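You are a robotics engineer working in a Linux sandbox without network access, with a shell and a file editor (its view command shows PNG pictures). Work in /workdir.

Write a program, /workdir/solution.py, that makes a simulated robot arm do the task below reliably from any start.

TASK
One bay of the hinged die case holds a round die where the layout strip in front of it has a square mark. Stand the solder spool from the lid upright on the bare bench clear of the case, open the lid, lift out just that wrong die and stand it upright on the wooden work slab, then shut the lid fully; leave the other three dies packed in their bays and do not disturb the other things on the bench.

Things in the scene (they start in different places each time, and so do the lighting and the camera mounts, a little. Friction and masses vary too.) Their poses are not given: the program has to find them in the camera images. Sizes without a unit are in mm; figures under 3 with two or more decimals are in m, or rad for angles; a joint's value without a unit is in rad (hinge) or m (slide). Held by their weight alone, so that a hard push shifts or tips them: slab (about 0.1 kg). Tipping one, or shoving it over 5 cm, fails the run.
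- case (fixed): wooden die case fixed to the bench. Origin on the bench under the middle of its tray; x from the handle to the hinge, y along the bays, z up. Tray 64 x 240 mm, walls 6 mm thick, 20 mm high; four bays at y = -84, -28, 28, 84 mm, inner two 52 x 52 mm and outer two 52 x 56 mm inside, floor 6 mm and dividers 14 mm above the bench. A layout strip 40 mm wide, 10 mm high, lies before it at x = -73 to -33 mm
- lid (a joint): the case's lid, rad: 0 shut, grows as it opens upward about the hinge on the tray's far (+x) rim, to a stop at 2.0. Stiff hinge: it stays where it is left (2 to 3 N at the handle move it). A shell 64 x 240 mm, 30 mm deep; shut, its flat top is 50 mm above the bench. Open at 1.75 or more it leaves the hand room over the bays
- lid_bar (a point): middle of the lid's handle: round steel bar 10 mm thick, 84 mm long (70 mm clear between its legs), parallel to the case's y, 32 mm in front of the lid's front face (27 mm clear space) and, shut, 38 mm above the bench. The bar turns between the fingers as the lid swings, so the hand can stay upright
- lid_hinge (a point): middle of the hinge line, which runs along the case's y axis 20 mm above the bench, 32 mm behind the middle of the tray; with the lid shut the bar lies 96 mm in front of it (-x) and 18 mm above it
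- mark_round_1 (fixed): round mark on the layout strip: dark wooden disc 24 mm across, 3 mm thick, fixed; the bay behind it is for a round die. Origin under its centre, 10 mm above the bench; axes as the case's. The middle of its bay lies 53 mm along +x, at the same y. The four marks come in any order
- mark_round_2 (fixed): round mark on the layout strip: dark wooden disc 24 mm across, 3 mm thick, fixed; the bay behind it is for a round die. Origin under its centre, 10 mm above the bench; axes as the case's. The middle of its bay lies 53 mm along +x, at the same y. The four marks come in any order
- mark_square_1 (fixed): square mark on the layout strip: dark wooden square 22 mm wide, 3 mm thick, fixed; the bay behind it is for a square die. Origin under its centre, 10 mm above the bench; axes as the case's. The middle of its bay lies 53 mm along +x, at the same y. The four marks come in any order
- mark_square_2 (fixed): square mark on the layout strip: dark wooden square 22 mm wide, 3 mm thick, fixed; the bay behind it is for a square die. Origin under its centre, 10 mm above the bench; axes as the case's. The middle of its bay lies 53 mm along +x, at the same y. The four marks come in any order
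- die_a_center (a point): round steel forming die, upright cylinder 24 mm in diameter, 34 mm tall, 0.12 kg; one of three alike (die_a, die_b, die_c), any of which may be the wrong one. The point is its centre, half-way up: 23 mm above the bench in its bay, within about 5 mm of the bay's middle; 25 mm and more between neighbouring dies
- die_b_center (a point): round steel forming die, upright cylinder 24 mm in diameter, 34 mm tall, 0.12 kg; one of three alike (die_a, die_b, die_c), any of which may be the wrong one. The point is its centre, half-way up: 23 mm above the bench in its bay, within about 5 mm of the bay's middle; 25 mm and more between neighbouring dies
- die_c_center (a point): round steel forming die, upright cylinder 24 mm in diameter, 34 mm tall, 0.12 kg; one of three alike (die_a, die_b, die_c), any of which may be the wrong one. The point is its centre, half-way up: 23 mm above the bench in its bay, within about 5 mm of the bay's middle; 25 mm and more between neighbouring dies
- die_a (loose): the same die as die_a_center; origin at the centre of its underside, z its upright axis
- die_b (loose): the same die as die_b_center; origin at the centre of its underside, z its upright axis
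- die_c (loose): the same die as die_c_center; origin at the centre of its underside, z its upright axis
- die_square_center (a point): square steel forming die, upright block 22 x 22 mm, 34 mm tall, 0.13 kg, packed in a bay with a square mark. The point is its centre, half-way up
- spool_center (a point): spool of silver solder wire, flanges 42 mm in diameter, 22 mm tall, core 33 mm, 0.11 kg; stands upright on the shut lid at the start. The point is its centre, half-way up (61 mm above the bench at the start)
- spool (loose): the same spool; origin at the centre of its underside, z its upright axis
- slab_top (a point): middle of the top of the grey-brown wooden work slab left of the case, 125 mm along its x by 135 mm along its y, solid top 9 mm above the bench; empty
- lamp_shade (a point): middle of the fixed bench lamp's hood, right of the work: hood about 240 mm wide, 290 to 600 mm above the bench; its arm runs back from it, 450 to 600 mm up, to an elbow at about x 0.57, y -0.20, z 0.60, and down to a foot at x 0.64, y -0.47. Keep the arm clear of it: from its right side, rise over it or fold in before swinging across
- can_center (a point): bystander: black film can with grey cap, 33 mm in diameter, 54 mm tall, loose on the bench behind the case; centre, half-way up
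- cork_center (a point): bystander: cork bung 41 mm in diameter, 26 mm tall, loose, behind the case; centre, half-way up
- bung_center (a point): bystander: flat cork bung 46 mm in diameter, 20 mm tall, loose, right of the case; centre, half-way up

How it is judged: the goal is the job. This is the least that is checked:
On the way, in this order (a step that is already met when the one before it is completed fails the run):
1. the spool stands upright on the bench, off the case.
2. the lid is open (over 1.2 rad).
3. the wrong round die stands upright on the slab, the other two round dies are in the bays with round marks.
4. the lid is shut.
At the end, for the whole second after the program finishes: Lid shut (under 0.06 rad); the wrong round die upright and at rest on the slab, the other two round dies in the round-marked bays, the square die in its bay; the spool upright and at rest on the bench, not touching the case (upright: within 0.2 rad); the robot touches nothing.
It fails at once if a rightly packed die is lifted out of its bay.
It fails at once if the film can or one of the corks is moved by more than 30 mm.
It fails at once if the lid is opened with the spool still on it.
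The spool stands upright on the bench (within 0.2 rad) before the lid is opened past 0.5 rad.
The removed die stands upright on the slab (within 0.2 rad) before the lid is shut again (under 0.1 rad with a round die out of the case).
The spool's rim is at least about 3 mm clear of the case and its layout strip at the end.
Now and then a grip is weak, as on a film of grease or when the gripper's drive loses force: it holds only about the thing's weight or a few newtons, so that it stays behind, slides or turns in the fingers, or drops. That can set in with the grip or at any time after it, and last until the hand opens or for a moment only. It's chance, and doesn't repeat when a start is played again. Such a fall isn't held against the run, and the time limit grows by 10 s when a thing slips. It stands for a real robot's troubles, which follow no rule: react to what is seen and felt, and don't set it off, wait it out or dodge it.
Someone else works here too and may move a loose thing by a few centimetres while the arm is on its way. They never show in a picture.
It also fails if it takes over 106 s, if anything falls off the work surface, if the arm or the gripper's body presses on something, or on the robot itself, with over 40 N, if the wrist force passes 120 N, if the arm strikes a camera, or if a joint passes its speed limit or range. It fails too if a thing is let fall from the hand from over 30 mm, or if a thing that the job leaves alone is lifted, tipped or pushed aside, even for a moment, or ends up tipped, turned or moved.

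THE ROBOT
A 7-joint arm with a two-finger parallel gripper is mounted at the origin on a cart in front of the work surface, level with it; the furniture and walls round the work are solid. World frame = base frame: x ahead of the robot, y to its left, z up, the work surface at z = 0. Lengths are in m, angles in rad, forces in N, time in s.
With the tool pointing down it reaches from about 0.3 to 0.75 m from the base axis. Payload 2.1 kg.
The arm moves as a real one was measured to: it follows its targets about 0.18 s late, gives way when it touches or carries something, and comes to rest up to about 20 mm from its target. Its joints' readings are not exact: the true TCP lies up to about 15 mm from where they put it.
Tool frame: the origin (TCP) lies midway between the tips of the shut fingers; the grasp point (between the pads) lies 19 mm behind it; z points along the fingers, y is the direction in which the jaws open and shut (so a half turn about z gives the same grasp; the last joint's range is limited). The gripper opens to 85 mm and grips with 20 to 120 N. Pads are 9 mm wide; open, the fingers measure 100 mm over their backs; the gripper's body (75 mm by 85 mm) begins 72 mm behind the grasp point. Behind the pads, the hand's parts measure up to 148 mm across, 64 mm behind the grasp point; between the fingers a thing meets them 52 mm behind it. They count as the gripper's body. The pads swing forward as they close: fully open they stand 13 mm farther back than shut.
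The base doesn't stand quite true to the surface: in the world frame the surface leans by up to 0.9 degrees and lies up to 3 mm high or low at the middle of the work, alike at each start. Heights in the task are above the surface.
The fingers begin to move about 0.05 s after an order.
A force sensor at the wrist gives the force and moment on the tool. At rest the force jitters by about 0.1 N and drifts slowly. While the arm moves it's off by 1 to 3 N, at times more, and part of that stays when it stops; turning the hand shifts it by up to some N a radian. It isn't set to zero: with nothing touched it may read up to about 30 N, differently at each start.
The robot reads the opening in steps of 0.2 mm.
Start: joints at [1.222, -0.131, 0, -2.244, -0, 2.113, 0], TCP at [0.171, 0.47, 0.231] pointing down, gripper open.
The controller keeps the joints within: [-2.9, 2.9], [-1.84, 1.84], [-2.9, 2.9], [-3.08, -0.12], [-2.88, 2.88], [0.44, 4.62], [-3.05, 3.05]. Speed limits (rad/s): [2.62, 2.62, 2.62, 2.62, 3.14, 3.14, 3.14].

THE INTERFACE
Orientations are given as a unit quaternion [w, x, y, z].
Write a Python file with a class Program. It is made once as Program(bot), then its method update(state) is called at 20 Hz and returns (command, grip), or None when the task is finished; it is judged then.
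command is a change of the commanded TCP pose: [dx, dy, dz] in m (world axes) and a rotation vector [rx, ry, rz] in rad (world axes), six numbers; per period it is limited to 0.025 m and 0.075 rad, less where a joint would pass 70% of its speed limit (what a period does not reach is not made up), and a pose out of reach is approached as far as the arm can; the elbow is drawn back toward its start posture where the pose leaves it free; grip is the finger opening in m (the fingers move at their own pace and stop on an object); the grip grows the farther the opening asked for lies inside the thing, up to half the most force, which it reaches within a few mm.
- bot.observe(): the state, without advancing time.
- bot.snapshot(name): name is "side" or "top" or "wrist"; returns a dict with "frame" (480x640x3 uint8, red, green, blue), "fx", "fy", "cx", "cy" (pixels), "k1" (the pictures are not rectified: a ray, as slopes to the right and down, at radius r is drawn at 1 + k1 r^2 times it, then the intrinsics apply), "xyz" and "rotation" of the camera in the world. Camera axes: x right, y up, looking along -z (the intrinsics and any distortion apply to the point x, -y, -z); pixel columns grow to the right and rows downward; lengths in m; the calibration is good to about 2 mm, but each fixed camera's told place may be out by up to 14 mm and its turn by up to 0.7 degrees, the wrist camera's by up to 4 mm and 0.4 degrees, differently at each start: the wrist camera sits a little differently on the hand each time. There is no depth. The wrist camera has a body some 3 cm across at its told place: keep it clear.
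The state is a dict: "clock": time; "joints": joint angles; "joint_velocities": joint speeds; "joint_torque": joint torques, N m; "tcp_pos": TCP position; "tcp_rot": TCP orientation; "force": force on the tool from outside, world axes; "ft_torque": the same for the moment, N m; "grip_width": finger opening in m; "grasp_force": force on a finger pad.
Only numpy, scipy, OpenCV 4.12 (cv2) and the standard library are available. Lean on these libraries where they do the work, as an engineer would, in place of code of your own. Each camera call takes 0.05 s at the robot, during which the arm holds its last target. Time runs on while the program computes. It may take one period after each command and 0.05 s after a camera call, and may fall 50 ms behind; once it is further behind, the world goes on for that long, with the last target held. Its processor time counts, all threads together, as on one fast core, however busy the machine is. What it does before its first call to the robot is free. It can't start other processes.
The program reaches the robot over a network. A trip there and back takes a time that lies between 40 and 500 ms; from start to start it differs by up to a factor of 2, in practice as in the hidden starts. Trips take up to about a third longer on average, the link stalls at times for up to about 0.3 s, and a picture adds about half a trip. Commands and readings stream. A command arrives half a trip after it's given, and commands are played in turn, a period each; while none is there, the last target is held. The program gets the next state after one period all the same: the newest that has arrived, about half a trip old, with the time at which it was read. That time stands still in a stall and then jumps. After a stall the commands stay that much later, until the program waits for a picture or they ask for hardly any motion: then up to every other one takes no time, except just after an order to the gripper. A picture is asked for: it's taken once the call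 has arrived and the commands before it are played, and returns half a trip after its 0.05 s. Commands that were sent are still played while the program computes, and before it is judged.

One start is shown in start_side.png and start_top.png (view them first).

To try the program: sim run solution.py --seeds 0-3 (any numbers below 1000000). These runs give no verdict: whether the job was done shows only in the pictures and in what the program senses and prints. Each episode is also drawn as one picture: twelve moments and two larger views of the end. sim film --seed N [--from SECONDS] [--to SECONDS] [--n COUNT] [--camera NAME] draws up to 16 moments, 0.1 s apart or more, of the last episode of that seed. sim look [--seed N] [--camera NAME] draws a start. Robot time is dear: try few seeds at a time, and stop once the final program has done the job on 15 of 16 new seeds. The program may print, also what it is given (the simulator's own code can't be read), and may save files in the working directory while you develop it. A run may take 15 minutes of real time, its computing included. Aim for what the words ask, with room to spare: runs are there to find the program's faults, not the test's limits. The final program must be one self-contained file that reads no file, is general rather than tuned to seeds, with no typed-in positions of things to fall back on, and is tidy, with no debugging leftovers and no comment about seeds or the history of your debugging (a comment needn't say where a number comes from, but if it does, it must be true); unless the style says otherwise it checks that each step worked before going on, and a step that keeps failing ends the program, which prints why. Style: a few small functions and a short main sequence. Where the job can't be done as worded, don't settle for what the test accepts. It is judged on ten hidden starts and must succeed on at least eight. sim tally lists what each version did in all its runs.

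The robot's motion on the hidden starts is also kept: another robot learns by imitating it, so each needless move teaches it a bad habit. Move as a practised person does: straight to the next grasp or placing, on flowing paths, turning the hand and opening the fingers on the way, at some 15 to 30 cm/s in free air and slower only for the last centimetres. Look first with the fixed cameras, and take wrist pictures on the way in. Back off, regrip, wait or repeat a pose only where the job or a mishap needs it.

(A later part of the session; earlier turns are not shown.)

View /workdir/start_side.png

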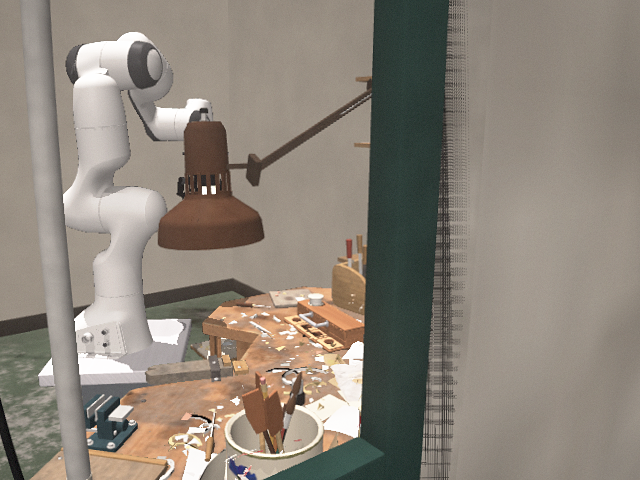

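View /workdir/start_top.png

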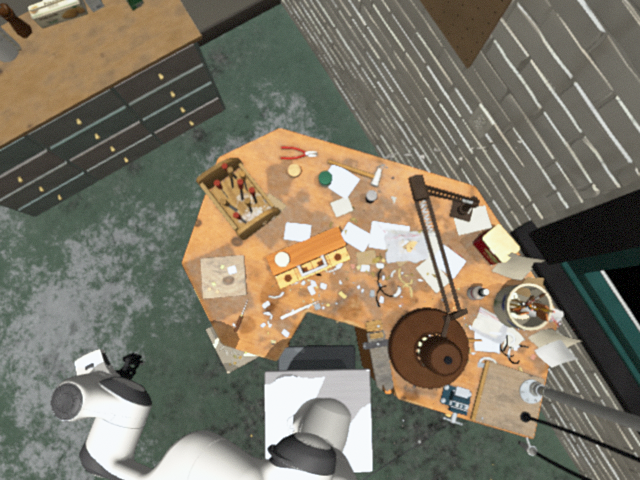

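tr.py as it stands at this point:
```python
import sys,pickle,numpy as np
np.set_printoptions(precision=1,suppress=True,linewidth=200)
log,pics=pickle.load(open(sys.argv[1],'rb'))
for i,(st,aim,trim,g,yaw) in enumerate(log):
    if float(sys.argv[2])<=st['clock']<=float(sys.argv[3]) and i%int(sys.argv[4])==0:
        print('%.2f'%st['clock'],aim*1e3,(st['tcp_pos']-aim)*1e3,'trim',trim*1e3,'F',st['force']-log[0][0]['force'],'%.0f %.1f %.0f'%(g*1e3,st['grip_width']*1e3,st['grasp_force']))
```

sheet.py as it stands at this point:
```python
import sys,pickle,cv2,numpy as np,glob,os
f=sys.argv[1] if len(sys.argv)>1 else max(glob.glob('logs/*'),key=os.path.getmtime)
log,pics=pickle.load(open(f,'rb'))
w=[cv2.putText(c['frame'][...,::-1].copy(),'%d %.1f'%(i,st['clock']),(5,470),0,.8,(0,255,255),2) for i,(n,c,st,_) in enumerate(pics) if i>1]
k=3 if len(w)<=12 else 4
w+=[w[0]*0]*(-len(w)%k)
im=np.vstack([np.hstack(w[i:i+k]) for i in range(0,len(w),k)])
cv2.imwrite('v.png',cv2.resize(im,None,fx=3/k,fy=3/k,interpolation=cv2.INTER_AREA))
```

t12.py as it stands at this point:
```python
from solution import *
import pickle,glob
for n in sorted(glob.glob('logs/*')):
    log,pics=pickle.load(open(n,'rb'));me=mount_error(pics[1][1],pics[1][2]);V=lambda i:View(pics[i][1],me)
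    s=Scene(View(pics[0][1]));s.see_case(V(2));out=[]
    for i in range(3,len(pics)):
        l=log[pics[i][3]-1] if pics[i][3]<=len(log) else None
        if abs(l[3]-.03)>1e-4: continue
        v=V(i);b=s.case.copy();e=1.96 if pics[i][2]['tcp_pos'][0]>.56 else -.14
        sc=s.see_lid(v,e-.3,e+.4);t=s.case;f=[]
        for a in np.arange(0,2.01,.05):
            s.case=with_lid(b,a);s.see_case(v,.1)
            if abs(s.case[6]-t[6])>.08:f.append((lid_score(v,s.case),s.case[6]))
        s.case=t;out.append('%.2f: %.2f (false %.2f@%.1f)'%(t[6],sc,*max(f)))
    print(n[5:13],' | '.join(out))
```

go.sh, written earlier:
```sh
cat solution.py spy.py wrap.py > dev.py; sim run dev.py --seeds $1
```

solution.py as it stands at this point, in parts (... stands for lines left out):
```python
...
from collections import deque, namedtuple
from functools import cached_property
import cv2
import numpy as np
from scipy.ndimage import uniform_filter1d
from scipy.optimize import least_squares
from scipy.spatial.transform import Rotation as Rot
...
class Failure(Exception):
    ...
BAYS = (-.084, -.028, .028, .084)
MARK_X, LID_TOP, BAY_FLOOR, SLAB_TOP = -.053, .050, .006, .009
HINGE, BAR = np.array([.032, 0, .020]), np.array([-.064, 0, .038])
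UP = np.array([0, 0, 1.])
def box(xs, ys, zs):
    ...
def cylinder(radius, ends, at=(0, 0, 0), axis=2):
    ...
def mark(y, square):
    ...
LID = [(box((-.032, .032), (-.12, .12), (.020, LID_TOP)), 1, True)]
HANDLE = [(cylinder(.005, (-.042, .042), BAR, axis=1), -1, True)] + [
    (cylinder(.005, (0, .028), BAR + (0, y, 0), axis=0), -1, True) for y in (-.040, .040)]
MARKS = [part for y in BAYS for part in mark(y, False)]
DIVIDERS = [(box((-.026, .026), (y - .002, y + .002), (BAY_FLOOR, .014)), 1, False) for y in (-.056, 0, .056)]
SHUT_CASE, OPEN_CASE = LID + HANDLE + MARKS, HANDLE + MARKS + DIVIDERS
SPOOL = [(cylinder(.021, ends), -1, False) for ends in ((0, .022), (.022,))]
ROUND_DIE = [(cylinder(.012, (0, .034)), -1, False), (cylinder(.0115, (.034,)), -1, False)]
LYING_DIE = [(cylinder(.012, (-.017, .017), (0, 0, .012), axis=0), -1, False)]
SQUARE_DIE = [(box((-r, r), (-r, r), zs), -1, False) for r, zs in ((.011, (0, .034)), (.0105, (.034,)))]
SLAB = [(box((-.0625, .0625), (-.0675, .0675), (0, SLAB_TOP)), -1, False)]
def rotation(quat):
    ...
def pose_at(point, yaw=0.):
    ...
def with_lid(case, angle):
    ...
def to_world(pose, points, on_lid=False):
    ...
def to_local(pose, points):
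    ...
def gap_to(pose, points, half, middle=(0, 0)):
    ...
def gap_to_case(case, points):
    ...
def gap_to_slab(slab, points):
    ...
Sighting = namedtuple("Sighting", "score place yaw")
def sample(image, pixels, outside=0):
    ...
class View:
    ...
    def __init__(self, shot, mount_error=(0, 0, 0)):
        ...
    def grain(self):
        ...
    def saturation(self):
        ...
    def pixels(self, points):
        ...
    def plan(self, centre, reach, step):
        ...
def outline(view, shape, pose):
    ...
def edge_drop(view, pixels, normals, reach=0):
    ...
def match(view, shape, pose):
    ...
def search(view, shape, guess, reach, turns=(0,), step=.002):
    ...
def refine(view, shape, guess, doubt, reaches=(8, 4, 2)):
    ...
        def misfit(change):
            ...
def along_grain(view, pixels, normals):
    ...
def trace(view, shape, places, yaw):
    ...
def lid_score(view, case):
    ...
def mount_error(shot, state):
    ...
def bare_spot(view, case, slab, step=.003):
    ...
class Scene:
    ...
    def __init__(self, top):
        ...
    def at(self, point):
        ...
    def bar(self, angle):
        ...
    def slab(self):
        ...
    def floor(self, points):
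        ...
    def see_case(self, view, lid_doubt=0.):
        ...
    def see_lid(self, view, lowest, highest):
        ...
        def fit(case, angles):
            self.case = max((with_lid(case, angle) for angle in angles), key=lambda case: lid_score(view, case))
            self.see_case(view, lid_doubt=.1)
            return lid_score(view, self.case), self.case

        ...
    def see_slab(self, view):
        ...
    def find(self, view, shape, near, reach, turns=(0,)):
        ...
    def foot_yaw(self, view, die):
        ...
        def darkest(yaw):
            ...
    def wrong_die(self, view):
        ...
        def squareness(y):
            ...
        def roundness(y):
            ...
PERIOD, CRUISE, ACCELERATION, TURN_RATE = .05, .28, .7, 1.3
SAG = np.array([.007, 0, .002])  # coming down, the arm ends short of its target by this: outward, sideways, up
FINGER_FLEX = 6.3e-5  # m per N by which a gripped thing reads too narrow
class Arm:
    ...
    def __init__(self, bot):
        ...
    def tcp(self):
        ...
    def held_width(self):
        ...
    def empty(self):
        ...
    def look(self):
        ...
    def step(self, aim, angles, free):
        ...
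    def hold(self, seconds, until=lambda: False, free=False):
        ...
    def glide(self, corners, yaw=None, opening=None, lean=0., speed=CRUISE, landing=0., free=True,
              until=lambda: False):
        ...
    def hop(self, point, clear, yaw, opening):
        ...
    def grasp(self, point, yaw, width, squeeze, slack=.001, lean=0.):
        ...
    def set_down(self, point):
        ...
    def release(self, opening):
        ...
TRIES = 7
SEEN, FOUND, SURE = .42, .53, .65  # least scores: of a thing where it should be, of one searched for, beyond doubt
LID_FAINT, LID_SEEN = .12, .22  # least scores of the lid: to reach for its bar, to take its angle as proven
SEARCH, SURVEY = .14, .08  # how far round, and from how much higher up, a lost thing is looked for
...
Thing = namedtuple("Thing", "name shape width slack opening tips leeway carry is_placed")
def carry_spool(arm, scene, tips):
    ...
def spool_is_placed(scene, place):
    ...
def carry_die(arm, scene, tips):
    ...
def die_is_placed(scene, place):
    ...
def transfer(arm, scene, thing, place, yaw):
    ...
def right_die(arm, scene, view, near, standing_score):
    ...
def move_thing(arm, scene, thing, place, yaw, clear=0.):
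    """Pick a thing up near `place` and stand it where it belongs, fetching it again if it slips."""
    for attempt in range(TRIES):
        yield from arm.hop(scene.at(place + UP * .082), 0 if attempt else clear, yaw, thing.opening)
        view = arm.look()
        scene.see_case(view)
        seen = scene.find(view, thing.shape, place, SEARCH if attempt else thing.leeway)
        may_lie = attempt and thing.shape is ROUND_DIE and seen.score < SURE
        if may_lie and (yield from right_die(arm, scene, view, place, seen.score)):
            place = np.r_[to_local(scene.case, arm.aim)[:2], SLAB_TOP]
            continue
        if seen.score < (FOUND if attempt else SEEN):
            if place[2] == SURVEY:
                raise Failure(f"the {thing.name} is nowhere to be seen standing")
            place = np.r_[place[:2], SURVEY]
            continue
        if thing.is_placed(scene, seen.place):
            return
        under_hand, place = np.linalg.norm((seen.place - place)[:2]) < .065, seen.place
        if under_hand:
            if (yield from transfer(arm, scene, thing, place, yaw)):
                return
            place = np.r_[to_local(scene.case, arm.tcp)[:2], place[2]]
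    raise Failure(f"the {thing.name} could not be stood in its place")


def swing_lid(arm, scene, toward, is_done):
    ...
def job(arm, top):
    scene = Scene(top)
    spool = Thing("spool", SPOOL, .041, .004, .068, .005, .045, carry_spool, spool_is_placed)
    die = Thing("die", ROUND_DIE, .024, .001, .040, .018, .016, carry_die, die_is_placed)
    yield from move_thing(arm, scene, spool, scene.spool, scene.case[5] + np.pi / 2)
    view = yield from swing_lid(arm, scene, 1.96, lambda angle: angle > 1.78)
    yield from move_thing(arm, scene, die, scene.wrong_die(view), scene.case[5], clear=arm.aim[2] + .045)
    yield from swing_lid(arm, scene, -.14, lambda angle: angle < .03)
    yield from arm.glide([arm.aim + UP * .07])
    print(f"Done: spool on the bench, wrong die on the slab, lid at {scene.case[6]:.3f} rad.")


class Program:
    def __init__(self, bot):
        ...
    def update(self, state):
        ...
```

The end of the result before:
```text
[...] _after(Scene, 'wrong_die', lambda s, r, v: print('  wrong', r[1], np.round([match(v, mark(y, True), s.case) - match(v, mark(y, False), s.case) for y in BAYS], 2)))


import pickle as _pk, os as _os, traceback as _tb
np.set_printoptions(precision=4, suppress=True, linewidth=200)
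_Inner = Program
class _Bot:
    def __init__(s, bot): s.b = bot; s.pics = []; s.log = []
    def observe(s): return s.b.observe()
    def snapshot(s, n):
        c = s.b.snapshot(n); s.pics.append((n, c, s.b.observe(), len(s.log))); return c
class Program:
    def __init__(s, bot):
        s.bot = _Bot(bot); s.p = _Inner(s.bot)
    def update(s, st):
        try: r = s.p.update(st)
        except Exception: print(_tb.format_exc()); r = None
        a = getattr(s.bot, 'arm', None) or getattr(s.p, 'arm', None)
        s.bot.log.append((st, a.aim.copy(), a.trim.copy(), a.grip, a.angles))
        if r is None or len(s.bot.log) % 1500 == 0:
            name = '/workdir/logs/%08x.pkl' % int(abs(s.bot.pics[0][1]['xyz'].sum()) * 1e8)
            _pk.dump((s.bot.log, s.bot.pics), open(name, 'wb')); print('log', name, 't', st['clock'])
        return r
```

```bash
cd /workdir && sim tally | tail -30; python3 tr.py logs/0b4b2e9a.pkl 3.5 8.5 3; cat > t13.py <<'E'
from solution import *
import pickle,sys
log,pics=pickle.load(open(sys.argv[1],'rb'));me=mount_error(pics[1][1],pics[1][2]);V=lambda i:View(pics[i][1],me)
s=Scene(View(pics[0][1]));s.see_case(V(2))
s.case=np.array([531.5,2.7,4.6,-15.8,-2.6,120.8,1956.2])/1e3
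v=V(-1);b=s.case.copy()
def draw(c):
    im=cv2.resize(v.rgb[...,::-1],None,fx=1.5,fy=1.5)
    p,n,o=outline(v,SHUT_CASE,c)
    for u in v.pixels(to_world(c,p,o))*1.5: cv2.circle(im,(int(u[0]),int(u[1])),1,(0,255,0),-1)
    return im[:,:640]
for a in np.arange(-.05,.15,.025): print(a,lid_score(v,with_lid(b,a)))
a=draw(with_lid(b,0));print(s.see_lid(v,-.44,.26),s.case)
cv2.imwrite('v.png',np.hstack([a,draw(s.case)]))
E
python3 t13.py logs/0b4b2e9a.pkl
```

View /workdir/v.png

```text
versions 1-2: 4 runs
version 3, dev.py: 1 runs, on seeds 4; peak wrist force 14 N, highest fall 0 mm, largest shift of a thing to be left alone 0 mm
version 4, dev.py: 1 runs, on seeds 4; peak wrist force 20 N, highest fall 0 mm, largest shift of a thing to be left alone 0 mm
version 5, dev.py: 4 runs, on seeds 5-8; peak wrist force 16 N, highest fall 0 mm, largest shift of a thing to be left alone 0 mm
version 6, dev.py: 6 runs, on seeds 8-13; peak wrist force 17 N, highest fall 1 mm, largest shift of a thing to be left alone 0 mm
version 7, devdrop.py: 1 runs, on seeds 14; peak wrist force 16 N, highest fall 12 mm, largest shift of a thing to be left alone 0 mm
version 8, devdrop.py: 1 runs, on seeds 10; peak wrist force 17 N, highest fall 44 mm, largest shift of a thing to be left alone 0 mm
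version 9, devdrop.py: 1 runs, on seeds 12; peak wrist force 14 N, highest fall 29 mm, largest shift of a thing to be left alone 0 mm
version 10, devdrop.py: 1 runs, on seeds 12; peak wrist force 15 N, highest fall 29 mm, largest shift of a thing to be left alone 0 mm
version 11, solution.py: 4 runs, on seeds 100-103; peak wrist force 17 N, highest fall 0 mm, largest shift of a thing to be left alone 0 mm
version 12, dev.py: 1 runs, on seeds 100; peak wrist force 13 N, highest fall 0 mm, largest shift of a thing to be left alone 0 mm
version 13, dev.py: 2 runs, on seeds 100,200; peak wrist force 18 N, highest fall 0 mm, largest shift of a thing to be left alone 0 mm
version 14, solution.py as it stands: 4 runs, on seeds 200-203; peak wrist force 18 N, highest fall 0 mm, largest shift of a thing to be left alone 0 mm
3.59 [528.1  30.3 100.7] [-16.8  -5.   31. ] trim [ 7. -0.  2.] F [-0.  -0.  -0.3] 68 68.1 0
3.74 [530.2  30.9  78.8] [-18.1  -3.1  52. ] trim [ 7. -0.  2.] F [-0.5 -0.4  0.3] 68 68.1 0
3.90 [530.2  30.9  66.7] [-11.9   0.2  54.5] trim [ 7.5 -0.1  2. ] F [-0.4 -0.7  0.5] 68 68.1 0
4.05 [530.2  30.9  57.7] [-5.6  1.7 43.1] trim [ 9.  -0.5  2. ] F [-0.9 -0.6 -0.5] 68 68.1 0
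4.19 [530.2  30.9  57.3] [-3.8  1.3 20.9] trim [10.2 -1.1  2. ] F [ 0.4  0.  -1.2] 68 68.1 0
4.34 [530.2  30.9  57.3] [-3.   0.4  5.6] trim [10.5 -1.2  2. ] F [-0.6  0.1 -0.7] 33 68.1 0
4.49 [530.2  30.9  57.3] [-1.3 -0.4 -0.3] trim [10.5 -1.2  2. ] F [-0.4  0.3 -0.5] 33 68.1 0
4.64 [530.2  30.9  57.3] [ 0.9 -0.2  0. ] trim [10.5 -1.2  2. ] F [-0.2  0.  -0.2] 33 50.9 0
4.79 [530.2  30.9  60.1] [ 3.5  0.3 -1.3] trim [10.5 -1.2  2. ] F [ 0.4 -0.1 -0.8] 33 37.2 60
4.94 [530.1  31.2  73.4] [  3.8   0.3 -14.9] trim [10.5 -1.2  2. ] F [ 0.4 -0.1  0. ] 68 33.4 0
5.09 [530.1  31.2  92.1] [  3.4   1.3 -34.3] trim [10.5 -1.2  2. ] F [-0.2  0.4 -0.5] 68 33.1 0
5.25 [530.7  31.3 121.9] [  5.8   2.  -61.8] trim [10.5 -1.2  2. ] F [-0.3  0.1 -0.7] 68 43.9 0
5.39 [533.8  32.  134.3] [  6.1   1.6 -65.7] trim [10.5 -1.2  2. ] F [-0.  -0.3 -1.1] 68 65.2 0
6.04 [532.7  43.6 127.5] [12.3 -8.   7. ] trim [10.5 -1.2  2. ] F [-0.2  0.1 -0.5] 68 68.1 0
6.20 [530.9  62.9 116. ] [ 13.9 -26.8  18.3] trim [10.5 -1.2  2. ] F [-0.2 -0.  -0.2] 68 68.1 0
6.35 [529.5  78.2 102.3] [ 14.8 -38.6  31.2] trim [10.5 -1.2  2. ] F [-0.2 -1.1  0. ] 68 68.1 0
6.49 [529.2  82.1  82.1] [ 11.9 -29.3  46. ] trim [10.5 -1.2  2. ] F [ 0.1 -0.9 -0.3] 68 68.1 0
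6.65 [529.2  82.1  69.4] [ 8.9 -9.4 46.7] trim [10.5 -1.2  2. ] F [0.3 0.1 0.1] 68 68.1 0
6.80 [529.2  82.1  60.4] [ 7.8  2.6 39. ] trim [ 8.7 -1.2  2. ] F [-1.2  0.6  0.3] 68 68.1 0
6.94 [529.2  82.1  59.7] [ 7.2  3.8 21.1] trim [ 6.8 -2.   2. ] F [-0.2  0.9 -1.2] 68 68.1 0
7.09 [529.2  82.1  59.7] [6.7 2.3 6.9] trim [ 4.8 -2.6  2. ] F [-0.1 -0.1 -0.4] 68 68.1 0
7.25 [529.2  82.1  59.7] [5.5 1.2 0.2] trim [ 3.  -2.8  2. ] F [-0.  -0.2 -0.4] 68 68.1 0
7.39 [529.2  82.1  59.7] [ 5.   0.6 -0.5] trim [ 1.5 -2.8  2. ] F [-0.4 -0.1 -0.2] 68 68.1 0
7.54 [529.2  82.1  59.7] [ 4.6  0.3 -1.1] trim [ 0.1 -2.7  2. ] F [-0.   0.  -0.2] 68 68.1 0
7.70 [529.2  82.1  59.7] [ 3.6  0.2 -2.2] trim [-1.1 -2.6  2. ] F [ 0.2  0.1 -0. ] 68 68.1 0
7.84 [529.2  82.1  59.7] [ 2.6  0.4 -3.2] trim [-1.1 -2.6  2. ] F [-0.1  0.1 -0.3] 33 68.1 0
8.00 [529.2  82.1  59.7] [ 1.6  0.7 -4.1] trim [-1.1 -2.6  2. ] F [-0.2 -0.  -0.4] 33 63.3 0
8.15 [529.2  82.1  59.7] [ 1.   0.8 -4.2] trim [-1.1 -2.6  2. ] F [-2.1 -0.4  9.6] 33 41.0 17
8.30 [529.2  82.4  73. ] [  1.5   0.5 -15.6] trim [-1.1 -2.6  2. ] F [-0.4 -0.4 -0.7] 33 38.0 60
8.44 [527.3  97.2  87.4] [  1.8 -14.4 -31.1] trim [-1.1 -2.6  2. ] F [-0.2  0.1 -0.3] 33 38.0 60
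-0.05 0.26945744579699066
-0.025 0.2908822369368429
0.0 0.2528882222112211
0.02500000000000001 0.15534578906715388
0.05 0.046642857951530364
0.075 0.03228618384482968
0.10000000000000002 0.06573414367893467
0.125 0.0601459471126299
0.3272840699274988 [ 5.32144439e-01  5.27789508e-04  5.64493634e-03 -1.77359682e-02
 -2.70852576e-03  1.27512284e-01 -4.08241302e-02]
```

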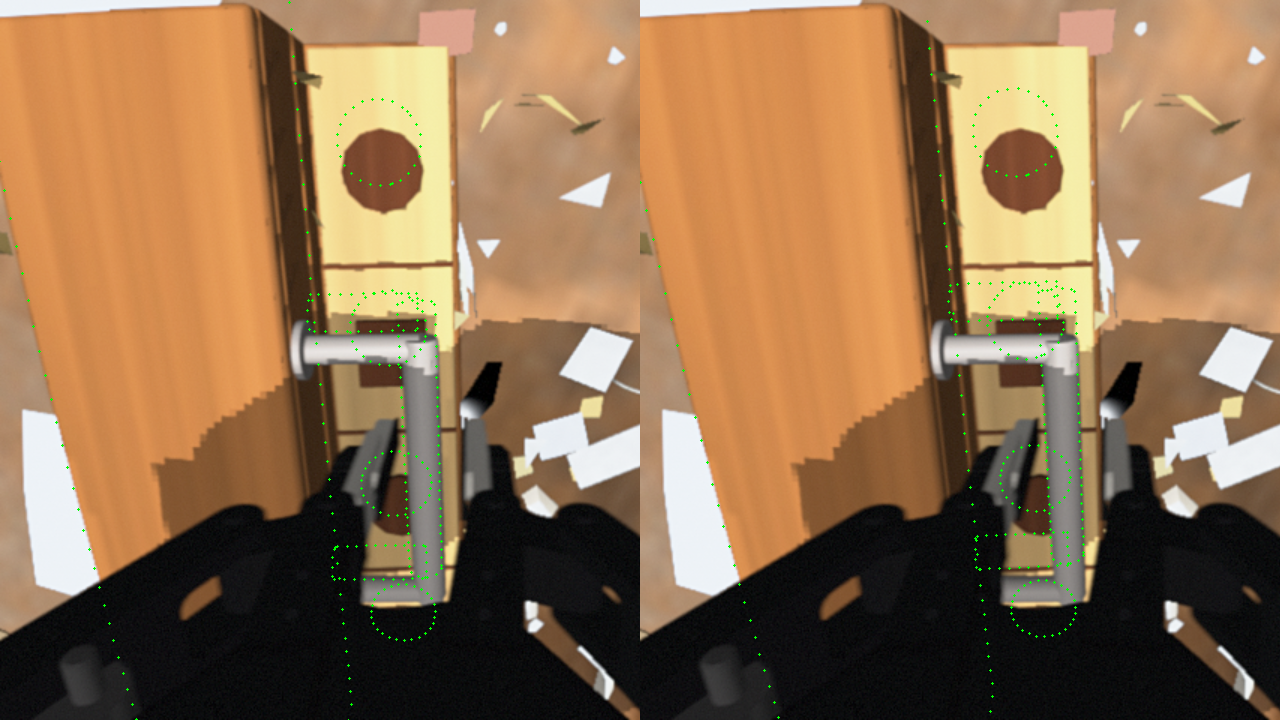

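```bash
cd /workdir && python3 tr.py logs/0b4b2e9a.pkl 4.5 5.1 1; python3 sheet.py logs/0b4b2e9a.pkl; sim film --seed 200 --from 3.2 --to 5.6 --n 16 --camera wrist; ls -t /tmp/bash_jobs.*/ | head -3
```

```text
4.54 [530.2  30.9  57.3] [-0.7 -0.4 -0.6] trim [10.5 -1.2  2. ] F [-0.3  0.1 -1. ] 33 65.5 0
4.60 [530.2  30.9  57.3] [ 0.3 -0.3 -0.2] trim [10.5 -1.2  2. ] F [-0.3  0.4 -0.5] 33 57.1 0
4.64 [530.2  30.9  57.3] [ 0.9 -0.2  0. ] trim [10.5 -1.2  2. ] F [-0.2  0.  -0.2] 33 50.9 0
4.69 [530.2  30.9  57.3] [ 1.6 -0.   0.3] trim [10.5 -1.2  2. ] F [-0.6 -0.3  0.2] 33 43.4 0
4.74 [530.2  30.9  57.3] [2.5 0.1 1. ] trim [10.5 -1.2  2. ] F [0.3 0.1 0.1] 33 37.7 60
4.79 [530.2  30.9  60.1] [ 3.5  0.3 -1.3] trim [10.5 -1.2  2. ] F [ 0.4 -0.1 -0.8] 33 37.2 60
4.84 [530.2  31.   64.6] [ 3.4  0.5 -6. ] trim [10.5 -1.2  2. ] F [-0.4 -0.2 -0.8] 33 37.0 60
4.90 [530.1  31.2  70.6] [  3.6   0.5 -12.2] trim [10.5 -1.2  2. ] F [-0.8 -0.6  2.1] 33 37.0 60
4.94 [530.1  31.2  73.4] [  3.8   0.3 -14.9] trim [10.5 -1.2  2. ] F [ 0.4 -0.1  0. ] 68 33.4 0
5.00 [530.1  31.2  77.9] [  3.6   0.5 -19.7] trim [10.5 -1.2  2. ] F [-0.2 -0.5 -0.4] 68 33.1 0
5.05 [530.1  31.2  84.1] [  3.5   0.9 -26.1] trim [10.5 -1.2  2. ] F [-0.1  0.   0.1] 68 33.1 0
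5.09 [530.1  31.2  92.1] [  3.4   1.3 -34.3] trim [10.5 -1.2  2. ] F [-0.2  0.4 -0.5] 68 33.1 0
picture: /workdir/pics/part_1_200.png
92f95d088835
```

View /workdir/pics/part_1_200.png

```bash
grep -rl "0b4b2e9a" /tmp/bash_jobs.*/*/stdout | head; cd /workdir; cat go.sh
```

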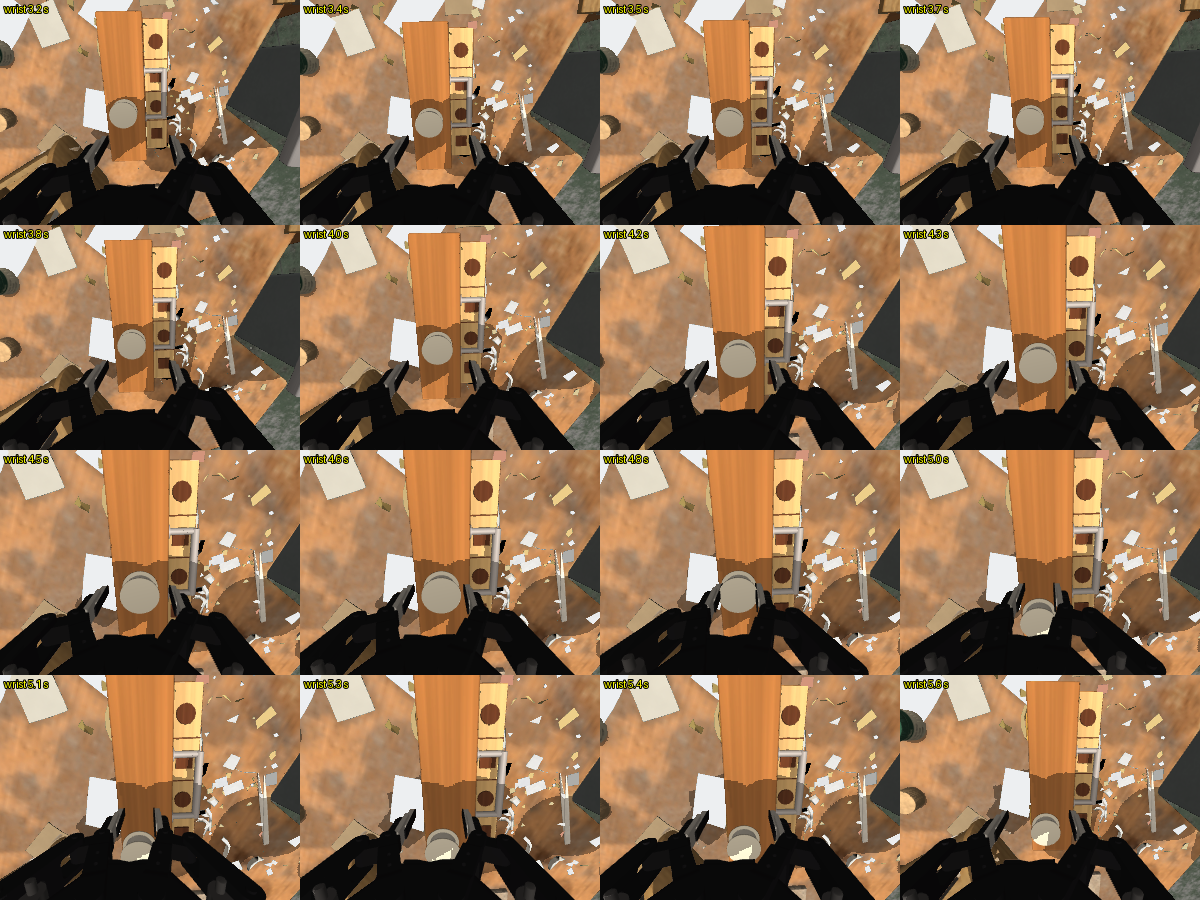

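```text
cat solution.py spy.py wrap.py > dev.py; sim run dev.py --seeds $1
```

```bash
cd /workdir && cat > t14.py <<'E'
from solution import *
import pickle,glob
np.set_printoptions(precision=1,suppress=True,linewidth=200)
for n in sorted(glob.glob('logs/*')):
    log,pics=pickle.load(open(n,'rb'));me=mount_error(pics[1][1],pics[1][2]);V=lambda i:View(pics[i][1],me)
    s=Scene(View(pics[0][1]));s.see_case(V(2));out=[]
    for i in range(3,len(pics)):
        if pics[i][3]>len(log): continue
        l=log[pics[i][3]-1]
        for g,sh,nm in ((.062,SPOOL,'spool'),(.045,ROUND_DIE,'die')):
            if abs(l[3]-g)<1e-4:
                st=pics[i][2];v=V(i)
                if sh is ROUND_DIE: s.see_slab(V(i-1))
                f=s.find(v,sh,to_local(s.case,st['tcp_pos']),.018)
                d=rotation(st['tcp_rot']).inv().apply(s.at(f.place)-st['tcp_pos'])
                w=[x[0]['grip_width']+FINGER_FLEX*x[0]['grasp_force'] for x in log[pics[i][3]-20:pics[i][3]-15]]
                out.append('%s %.2f %s w %.1f'%(nm,f.score,d*1e3,np.mean(w)*1e3))
    print(n[5:13],me*1e3,' | '.join(out))
E
python3 t14.py
```

```text
0b2b5334 [-2.8 -2.5 -1.6] spool 0.83 [6.8 1.1 8.8] w 41.9 | die 0.67 [-4.  -0.8 14. ] w 24.3
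0b369a62 [-2.3 -1.6  0.7] spool 0.89 [5.8 1.2 6.1] w 40.4 | die 0.70 [ 0.1 -0.5 18.9] w 24.1
0b3c6d09 [-1.1 -2.3 -0.2] spool 0.90 [7.  1.2 4. ] w 38.9 | die 0.64 [ 0.1 -0.7 16.2] w 24.1
0b4b2e9a [-0.4  1.2 -0.5] spool 0.94 [1.9 1.  2.8] w 41.8 | die 0.69 [ 1.1 -0.7 18.2] w 24.1
0b4c25be [-1.6  1.5 -2.4] spool 0.93 [2.  2.  2.5] w 41.0
0b4f2541 [-2.8 -0.7  3.6] spool 0.90 [5.9 4.1 5.2] w 41.2
0b5587b5 [-1.1  0.7  3.2] spool 0.93 [1.9 1.  4.9] w 41.0
0b57fe54 [-2.5  3.3  0.6] spool 0.89 [3.9 0.1 5.9] w 41.0
0b588452 [-3.7 -0.2  2.2] spool 0.82 [3.7 1.  8.3] w 40.8 | die 0.63 [ 2.9 -0.5 23.6] w 23.4
0b597dbc [-0.6 -0.4  1.4] spool 0.88 [4.9 1.  3.8] w 40.8
0b598df8 [-0.2 -1.3  0.7] spool 0.92 [3.  1.  3.4] w 40.8 | die 0.67 [ 1.1 -0.8 20.9] w 23.7
0b5f25a7 [-3.2  0.   1.1] spool 0.90 [3.9 1.  6.1] w 41.0 | die 0.71 [ 3.  -0.6 16.6] w 24.1
0b6952a4 [ 1.1 -1.8 -2.5] spool 0.86 [2.  1.1 3.8] w 41.0
```

```bash
cd /workdir && cat > t15.py <<'E'
from solution import *
import pickle,glob
np.set_printoptions(precision=1,suppress=True,linewidth=200)
for n in sorted(glob.glob('logs/*')):
    log,pics=pickle.load(open(n,'rb'));me=mount_error(pics[1][1],pics[1][2]);V=lambda i:View(pics[i][1],me)
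    s=Scene(View(pics[0][1]));s.see_case(V(2));out=[]
    y0=s.case[1]
    for i in range(2,len(pics)):
        v=V(i);st=pics[i][2];b=s.case.copy()
        ang=max((0,1.96),key=lambda a:max(match(v,HANDLE,np.r_[b[0],b[1]+d,b[2:6],a])+match(v,DIVIDERS,np.r_[b[0],b[1]+d,b[2:6],a])*(a>1) for d in np.arange(-.012,.013,.003)))
        sh=SHUT_CASE if ang<1 else OPEN_CASE
        c=max((np.r_[b[0],b[1]+d,b[2:6],ang] for d in np.arange(-.015,.016,.002)),key=lambda c:match(v,MARKS+HANDLE,c))
        c=refine(v,sh,c,(.005,.005,.003,.002,.002,.01,.1))
        q=st['joint_velocities']
        out.append('%4.1f(%3.0f)%s'%((c[1]-y0)*1e3,(q[0]+q[2])*500,'' if match(v,MARKS,c)>.25 else '?'))
    print(n[5:13],'%3.0f'%np.median(pics[2][1]['frame']),' '.join(out))
E
python3 t15.py
```

```text
0b2b5334  93 -0.5(-97)  6.4(  1)?  3.4(-103)  0.1( 18)  0.9(  2)  4.8( 97)? -15.0( -2)? -2.3(-66)  5.1( -9)
0b369a62  87 -0.1(-62)  4.4(-28)?  1.4(-90)  7.4( -0)?  3.4(-72) -0.3(  8) -1.1(  3)  2.1( 65)? -15.0( -1)? -1.2(-71) -7.4( -3)?  5.3( 12)?  4.8( -2)
0b3c6d09  87 -0.1(-71)  6.9(  1)?  2.0(-93)  0.3( 10)  1.3( -0) 13.4( 73)? -15.0( -2)? -2.0(-40)  4.3( -2)?
0b4b2e9a 102  0.0(-67)  1.4( -6)  7.0( -0)?  2.4(-88) -0.2( 13) -1.1(  1)  3.1( 70)? -15.0( -3)? -2.6(-31) -9.2( -3)?
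0b4c25be  95 -0.0(-69)  6.4(  2)?  2.1(-62) -1.9( 12) -2.6(  5) -15.0( 61)? -15.0( -2)? -2.5(-71)  3.4( -1)?  2.3( 12)  1.5( -4)?
0b4f2541  87 -0.0(-65)  8.4( -3)?  3.8(-59) -0.5( 15) -0.5( -1)
0b5587b5 105 -0.1(-81)  6.2( -1)?  2.8(-112)  0.1(  4) -1.3( -1) -15.0(-108)?  1.7(  6)? -0.9( 57)? -15.0(  7)? -1.2( 15)  4.4( -3)
0b57fe54 104 -0.0(-60)  7.2(  1)?  3.3(-60) -0.1( 17) -0.1( -3) -0.7( 80)? -15.0( -1)? -1.3(-78)  4.9(-12)
0b588452 103 -0.2(-64) -0.0(-133) -4.7( -2)?  3.4(-115)  0.2(  7)  0.9(  4) -15.0( 85)? -15.0(  1)? -1.1(-69)  5.0( -6)
0b597dbc  95 -0.0(-64)  7.8( -2)?  3.5(-50) -1.2( 16) -1.4(  0) 14.7( 63)? -15.0( -3)? -2.0(-39)  4.9( -3)
0b598df8  94 -0.0(-60)  5.6(  0)?  2.1(-73) -0.7( 11) -0.3( -0) 15.5( -8)? -15.0( -1)? -2.8(-46)  4.3( -9)
0b5f25a7  93 -0.2(-65)  7.7( -3)?  3.5(-71)  0.3(  9) -0.5(  7) -15.0( 96)? -15.0( -2)? -1.9(-58)  5.5( -8)?
0b6952a4  83 -0.0(-75)  6.3(  2)?  2.0(-73) -2.1( 20) -2.7(  8) -1.3(-112) -1.3(-151)? -0.1(  7)? -2.8(  7) -3.5(-62) -14.4(-10)?
```

```bash
cd /workdir && cat > t16.py <<'E'
from solution import *
import pickle,glob
np.set_printoptions(precision=1,suppress=True,linewidth=200)
ims=[]
for n in sorted(glob.glob('logs/*')):
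    log,pics=pickle.load(open(n,'rb'));me=mount_error(pics[1][1],pics[1][2]);V=lambda i:View(pics[i][1],me)
    s=Scene(View(pics[0][1]));s.see_case(V(2));out=[]
    for i in range(3,len(pics)):
        if pics[i][3]>len(log): continue
        l=log[pics[i][3]-1]
        if abs(l[3]-.062)<1e-4:
            st=pics[i][2];v=V(i)
            f=s.find(v,SPOOL,to_local(s.case,st['tcp_pos']),.018)
            p=refine(v,SPOOL,pose_at(s.at(f.place)),(.01,.01,.01,0,0,0,0))
            R=rotation(st['tcp_rot'])
            d=R.inv().apply(p[:3]-st['tcp_pos'])
            w=[x[0]['grip_width']+FINGER_FLEX*x[0]['grasp_force'] for x in log[pics[i][3]-20:pics[i][3]-15]]
            print(n[5:13],d*1e3,'w %.1f'%(np.mean(w)*1e3))
            im=cv2.resize(v.rgb[...,::-1],None,fx=2,fy=2)
            pp,_,o=outline(v,SPOOL,p)
            for u in v.pixels(to_world(p,pp,o))*2: cv2.circle(im,(int(u[0]),int(u[1])),1,(0,255,0),-1)
            g=st['grip_width']/2
            for u in v.pixels(st['tcp_pos']+R.apply(box((-.0045,.0045),(-g,g),(-.006,-.02))))*2: cv2.circle(im,(int(u[0]),int(u[1])),2,(0,0,255),-1)
            im=im[460:860,360:840].copy();cv2.putText(im,n[5:13],(5,20),0,.7,(0,255,255),2);ims.append(im)
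ims=ims[:12]
cv2.imwrite('v.png',np.vstack([np.hstack(ims[i:i+4]) for i in (0,4,8)]))
E
python3 t16.py
```

View /workdir/v.png

```text
0b2b5334 [2.9 1.1 2.2] w 41.9
0b369a62 [3.8 0.9 3.2] w 40.4
0b3c6d09 [6.8 0.7 3.4] w 38.9
0b4b2e9a [-0.3  0.7 -0.9] w 41.8
0b4c25be [0.7 1.6 0.7] w 41.0
0b4f2541 [3.9 3.6 1.9] w 41.2
0b5587b5 [0.7 0.8 1.9] w 41.0
0b57fe54 [1.6 0.5 2.3] w 41.0
0b588452 [2.  1.  4.7] w 40.8
0b597dbc [3.1 0.8 1.1] w 40.8
0b598df8 [2.5 1.1 2.1] w 40.8
0b5f25a7 [2.2 0.9 2.5] w 41.0
0b6952a4 [0.6 0.7 1.9] w 41.0
```

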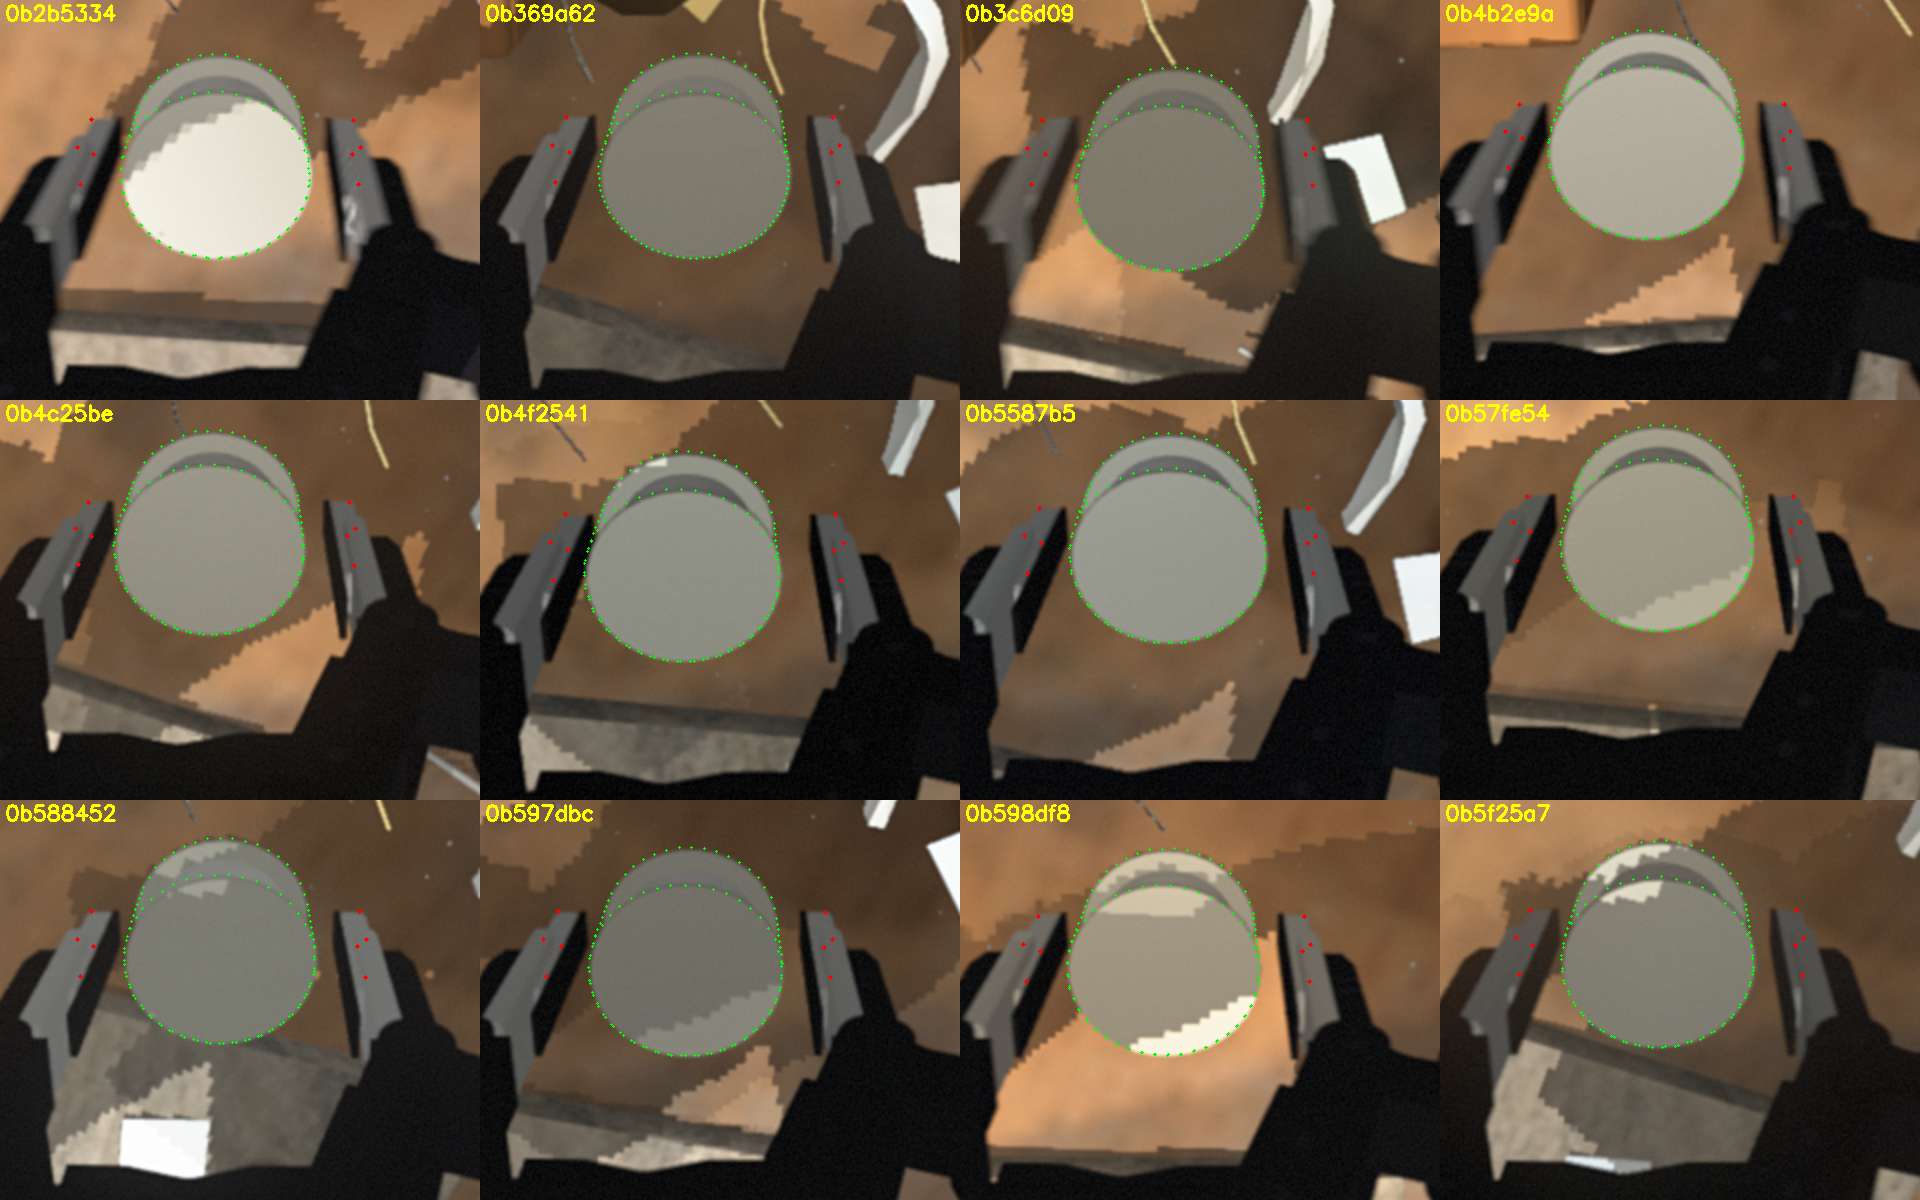

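```bash
cd /workdir && python3 - <<'E'
s=open('solution.py').read()
def rep(a,b):
    global s
    assert s.count(a)==1,a
    s=s.replace(a,b)
rep('''            self.case = max((with_lid(case, angle) for angle in angles), key=lambda case: lid_score(view, case))
''','''            case = max((with_lid(case, angle) for angle in angles), key=lambda case: lid_score(view, case))
            slid = [np.r_[to_world(case, np.array([0, y, 0])), case[3:]] for y in np.arange(-.012, .013, .002)]
            self.case = max(slid, key=lambda case: match(view, MARKS + HANDLE, case))
''')
rep('''yaw, thing.opening)
        view = arm.look()
''','''yaw, thing.opening)
        yield from arm.hold(.15)  # a picture taken on the move lags its pose by more than the narrow pads allow
        view = arm.look()
''')
rep("SPOOL, .041, .004, .068, .005,","SPOOL, .041, .004, .068, .006,")
open('solution.py','w').write(s)
E
python3 t13.py logs/0b4b2e9a.pkl | tail -2; python3 t12.py
```

```text
0.4255046995362672 [ 0.52931778  0.01089934  0.00460799 -0.01822669 -0.00397681  0.12854776
  0.02965338]
0b2b5334 0.00: 0.54 (false 0.24@0.1) | 1.96: 0.47 (false 0.15@1.6) | 1.96: 0.45 (false 0.19@1.7) | 0.02: 0.48 (false 0.09@1.0)
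0b369a62 0.00: 0.50 (false 0.19@1.1) | 1.97: 0.45 (false 0.16@1.6) | 1.96: 0.51 (false 0.13@1.1) | 0.29: 0.33 (false 0.08@0.4) | 0.29: 0.46 (false 0.21@0.5) | -0.01: 0.47 (false 0.06@0.2)
0b3c6d09 0.02: 0.50 (false 0.20@1.1) | 1.97: 0.36 (false 0.15@1.6) | 1.97: 0.36 (false 0.20@1.6) | 0.02: 0.47 (false 0.04@0.4)
0b4b2e9a 0.03: 0.45 (false 0.17@1.1) | 1.95: 0.48 (false 0.17@1.6) | 1.96: 0.52 (false 0.18@0.5) | 0.03: 0.43 (false 0.03@0.6)
0b4c25be 0.00: 0.51 (false 0.17@1.1) | 1.88: 0.45 (false 0.15@1.7) | 1.88: 0.48 (false 0.23@1.6) | 0.11: 0.38 (false 0.11@1.0) | 0.11: 0.46 (false 0.11@1.1) | 0.01: 0.43 (false 0.03@0.5)
0b4f2541 0.01: 0.48 (false 0.15@1.1) | 1.98: 0.48 (false 0.17@1.6)
0b5587b5 0.01: 0.48 (false 0.16@1.1) | 1.95: 0.46 (false 0.18@1.6) | 1.95: 0.49 (false 0.22@1.7) | 0.01: 0.46 (false 0.08@0.1)
0b57fe54 0.01: 0.46 (false 0.18@1.1) | 1.98: 0.50 (false 0.13@1.6) | 1.99: 0.49 (false 0.29@1.5) | 0.00: 0.44 (false 0.09@1.0)
0b588452 0.01: 0.51 (false 0.17@1.1) | 1.97: 0.47 (false 0.11@-0.1) | 1.97: 0.50 (false 0.18@0.6) | 0.02: 0.48 (false 0.07@1.0)
0b597dbc -0.00: 0.52 (false 0.17@1.1) | 1.98: 0.48 (false 0.10@-0.1) | 1.99: 0.51 (false 0.19@1.6) | 0.01: 0.44 (false 0.07@0.9)
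0b598df8 0.02: 0.46 (false 0.20@1.1) | 1.96: 0.46 (false 0.15@1.6) | 1.95: 0.48 (false 0.18@1.1) | 0.02: 0.46 (false 0.09@1.0)
0b5f25a7 -0.00: 0.52 (false 0.16@1.1) | 1.97: 0.46 (false 0.15@1.6) | 1.97: 0.47 (false 0.18@0.1) | 0.01: 0.46 (false 0.04@0.2)
0b6952a4 0.01: 0.52 (false 0.20@1.1) | 1.95: 0.47 (false 0.13@1.6) | 1.95: 0.55 (false 0.15@1.1) | 0.00: 0.45 (false 0.07@0.2)
```

```bash
cd /workdir && sed -i 's/angle < .03)/angle < .04)/' solution.py && awk 'length>120' solution.py; sh go.sh 300-302 2>&1 | grep -v "  case \|  marks\|find square"; python3 t16.py
```

```text
seed 300: ran (27.16 s, 0.57 s of it while the program computed)
  peaks (forces smoothed over 0.04 s; joint_speed as a share of its limit): {'wrist_N': 14.82, 'joint_speed': 0.59}; upsets: ['slab was moved 15 mm at 2.1 s']
  printed:
      find spool [ -4.  -80.1  50. ] 0.94 0.14
    5.1 GRASP True [ 1.3 -0.1  0.7] w 41.2 f 60 trim [ 9.4 -1.3  2. ]
    7.9 DOWN [1.7 1.1 1.5] 41.0
      find spool [-68.9 165.3   0. ] 0.89 0.14
    11.1 GRASP True [-0.4 -0.5  2. ] w 9.7 f 25 trim [ 9.6 -1.1  2. ]
      find round [-5. 72.  6.] 0.04 0.14
      find round [-1. 27.  6.] 0.52 0.14
      wrong 0.084 [-0.32 -0.33  0.39  0.35]
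      find round [ 2. 87.  6.] 0.65 0.14
    16.4 GRASP True [ 1.7 -0.1  0.7] w 24.1 f 62 trim [ 3.3 -1.   2. ]
      slab [-45.6 277.4   1.8] 0.63
    19.3 DOWN [3.9 5.2 1. ] 24.1
      find round [-42.  282.4  10.8] 0.67 0.14
    22.9 GRASP True [-0.3 -0.2 -1.4] w 9.8 f 26 trim [ 4.1 -0.1  2. ]
    Done: spool on the bench, wrong die on the slab, lid at 0.020 rad.
    log /workdir/logs/0b58514e.pkl t 25.7167
seed 301: ran (25.98 s, 0.57 s of it while the program computed)
  peaks (forces smoothed over 0.04 s; joint_speed as a share of its limit): {'wrist_N': 14.85, 'joint_speed': 0.57}; upsets: ['slab was moved 23 mm at 1.6 s']
  printed:
      find spool [ 5.8 49.  50. ] 0.94 0.38
    4.6 GRASP True [ 1.6 -0.5  1.2] w 41.0 f 60 trim [ 9.3 -1.4  2. ]
    6.8 DOWN [ 2.3 -0.9  1.9] 40.7
      find spool [-15.7 205.    0. ] 0.87 0.38
    9.8 GRASP True [-0.7  0.2  0.4] w 9.7 f 26 trim [ 6.5 -1.2  2. ]
      find round [ -1. -24.   6.] 0.55 0.38
      find round [-5. 72.  6.] 0.06 0.38
      wrong -0.028 [-0.33  0.22 -0.35  0.32]
      find round [  1. -24.   6.] 0.49 0.38
    15.0 GRASP True [-0.8 -0.1  0.9] w 24.1 f 62 trim [1.9 0.7 2. ]
      slab [ 61.4 339.5   5.7] 0.25
    18.4 DOWN [-3.   1.3  0.9] 24.1
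      find round [ 61.5 342.1  14.7] 0.57 0.38
    21.8 GRASP True [ 1.3 -0.8 -2. ] w 9.7 f 26 trim [6.3 1.8 2. ]
    Done: spool on the bench, wrong die on the slab, lid at 0.009 rad.
    log /workdir/logs/0b4c841e.pkl t 24.5833
seed 302: ran (25.97 s, 2.92 s of it while the program computed)
  peaks (forces smoothed over 0.04 s; joint_speed as a share of its limit): {'wrist_N': 14.34, 'joint_speed': 0.38}; upsets: ['slab was moved 35 mm at 2.0 s']
  printed:
      find spool [ 6.1 26.4 50. ] 0.92 0.40
    5.2 GRASP True [2.  0.3 1.1] w 40.8 f 60 trim [ 3.7 -0.5  2. ]
    7.4 DOWN [ 0.4 -1.3 -0.3] 40.9
      find spool [-30.9 160.6   0. ] 0.88 0.40
    10.6 GRASP True [-0.2  0.6  1. ] w 9.5 f 25 trim [ 6.7 -1.2  2. ]
      find round [  2. -86.   6.] 0.49 0.40
      find round [-3. 26.  6.] 0.33 0.40
      wrong -0.084 [ 0.31 -0.48  0.42 -0.35]
      find round [  1. -85.   6.] 0.61 0.41
    16.0 GRASP True [ 0.6 -0.1  0.8] w 24.1 f 62 trim [2.7 0.5 2. ]
      slab [ 21.8 266.    3.6] 0.63
    19.8 DOWN [ 2.4  5.9 -0.4] 24.2
      find round [ 30.3 270.6  12.6] 0.35 0.41
    The die was not held or does not stand right; trying again.
      find round [-19.7 161.6  -0. ] 0.39 0.41
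      slab [ 21.9 265.9   3.8] 0.64
      find lying [-27.7 155.6  -0. ] 0.43 1.21
      find round [ 20.3 270.6  12.8] 0.48 0.39
      slab [ 12.3 266.8   7.1] 0.71
      find lying [-35.7 155.6   0. ] 0.43 1.39
    Stopped: the die is nowhere to be seen standing
    log /workdir/logs/0b5068f2.pkl t 23.0833
seed 300 drawn, picture: /workdir/pics/film_34_300.png
seed 301 drawn, picture: /workdir/pics/film_34_301.png
seed 302 drawn, picture: /workdir/pics/film_34_302.png
3 run
0b2b5334 [2.9 1.1 2.2] w 41.9
0b369a62 [3.8 0.9 3.2] w 40.4
0b3c6d09 [6.8 0.7 3.4] w 38.9
0b4b2e9a [-0.3  0.7 -0.9] w 41.8
0b4c25be [0.7 1.6 0.7] w 41.0
0b4c841e [2.8 1.1 4.7] w 40.7
0b4f2541 [3.9 3.6 1.9] w 41.2
0b5068f2 [1.6 0.7 4.6] w 40.8
0b5587b5 [0.7 0.8 1.9] w 41.0
0b57fe54 [1.6 0.5 2.3] w 41.0
0b58514e [1.6 0.8 1.2] w 41.0
0b588452 [2.  1.  4.7] w 40.8
0b597dbc [3.1 0.8 1.1] w 40.8
0b598df8 [2.5 1.1 2.1] w 40.8
0b5f25a7 [2.2 0.9 2.5] w 41.0
0b6952a4 [0.6 0.7 1.9] w 41.0
```

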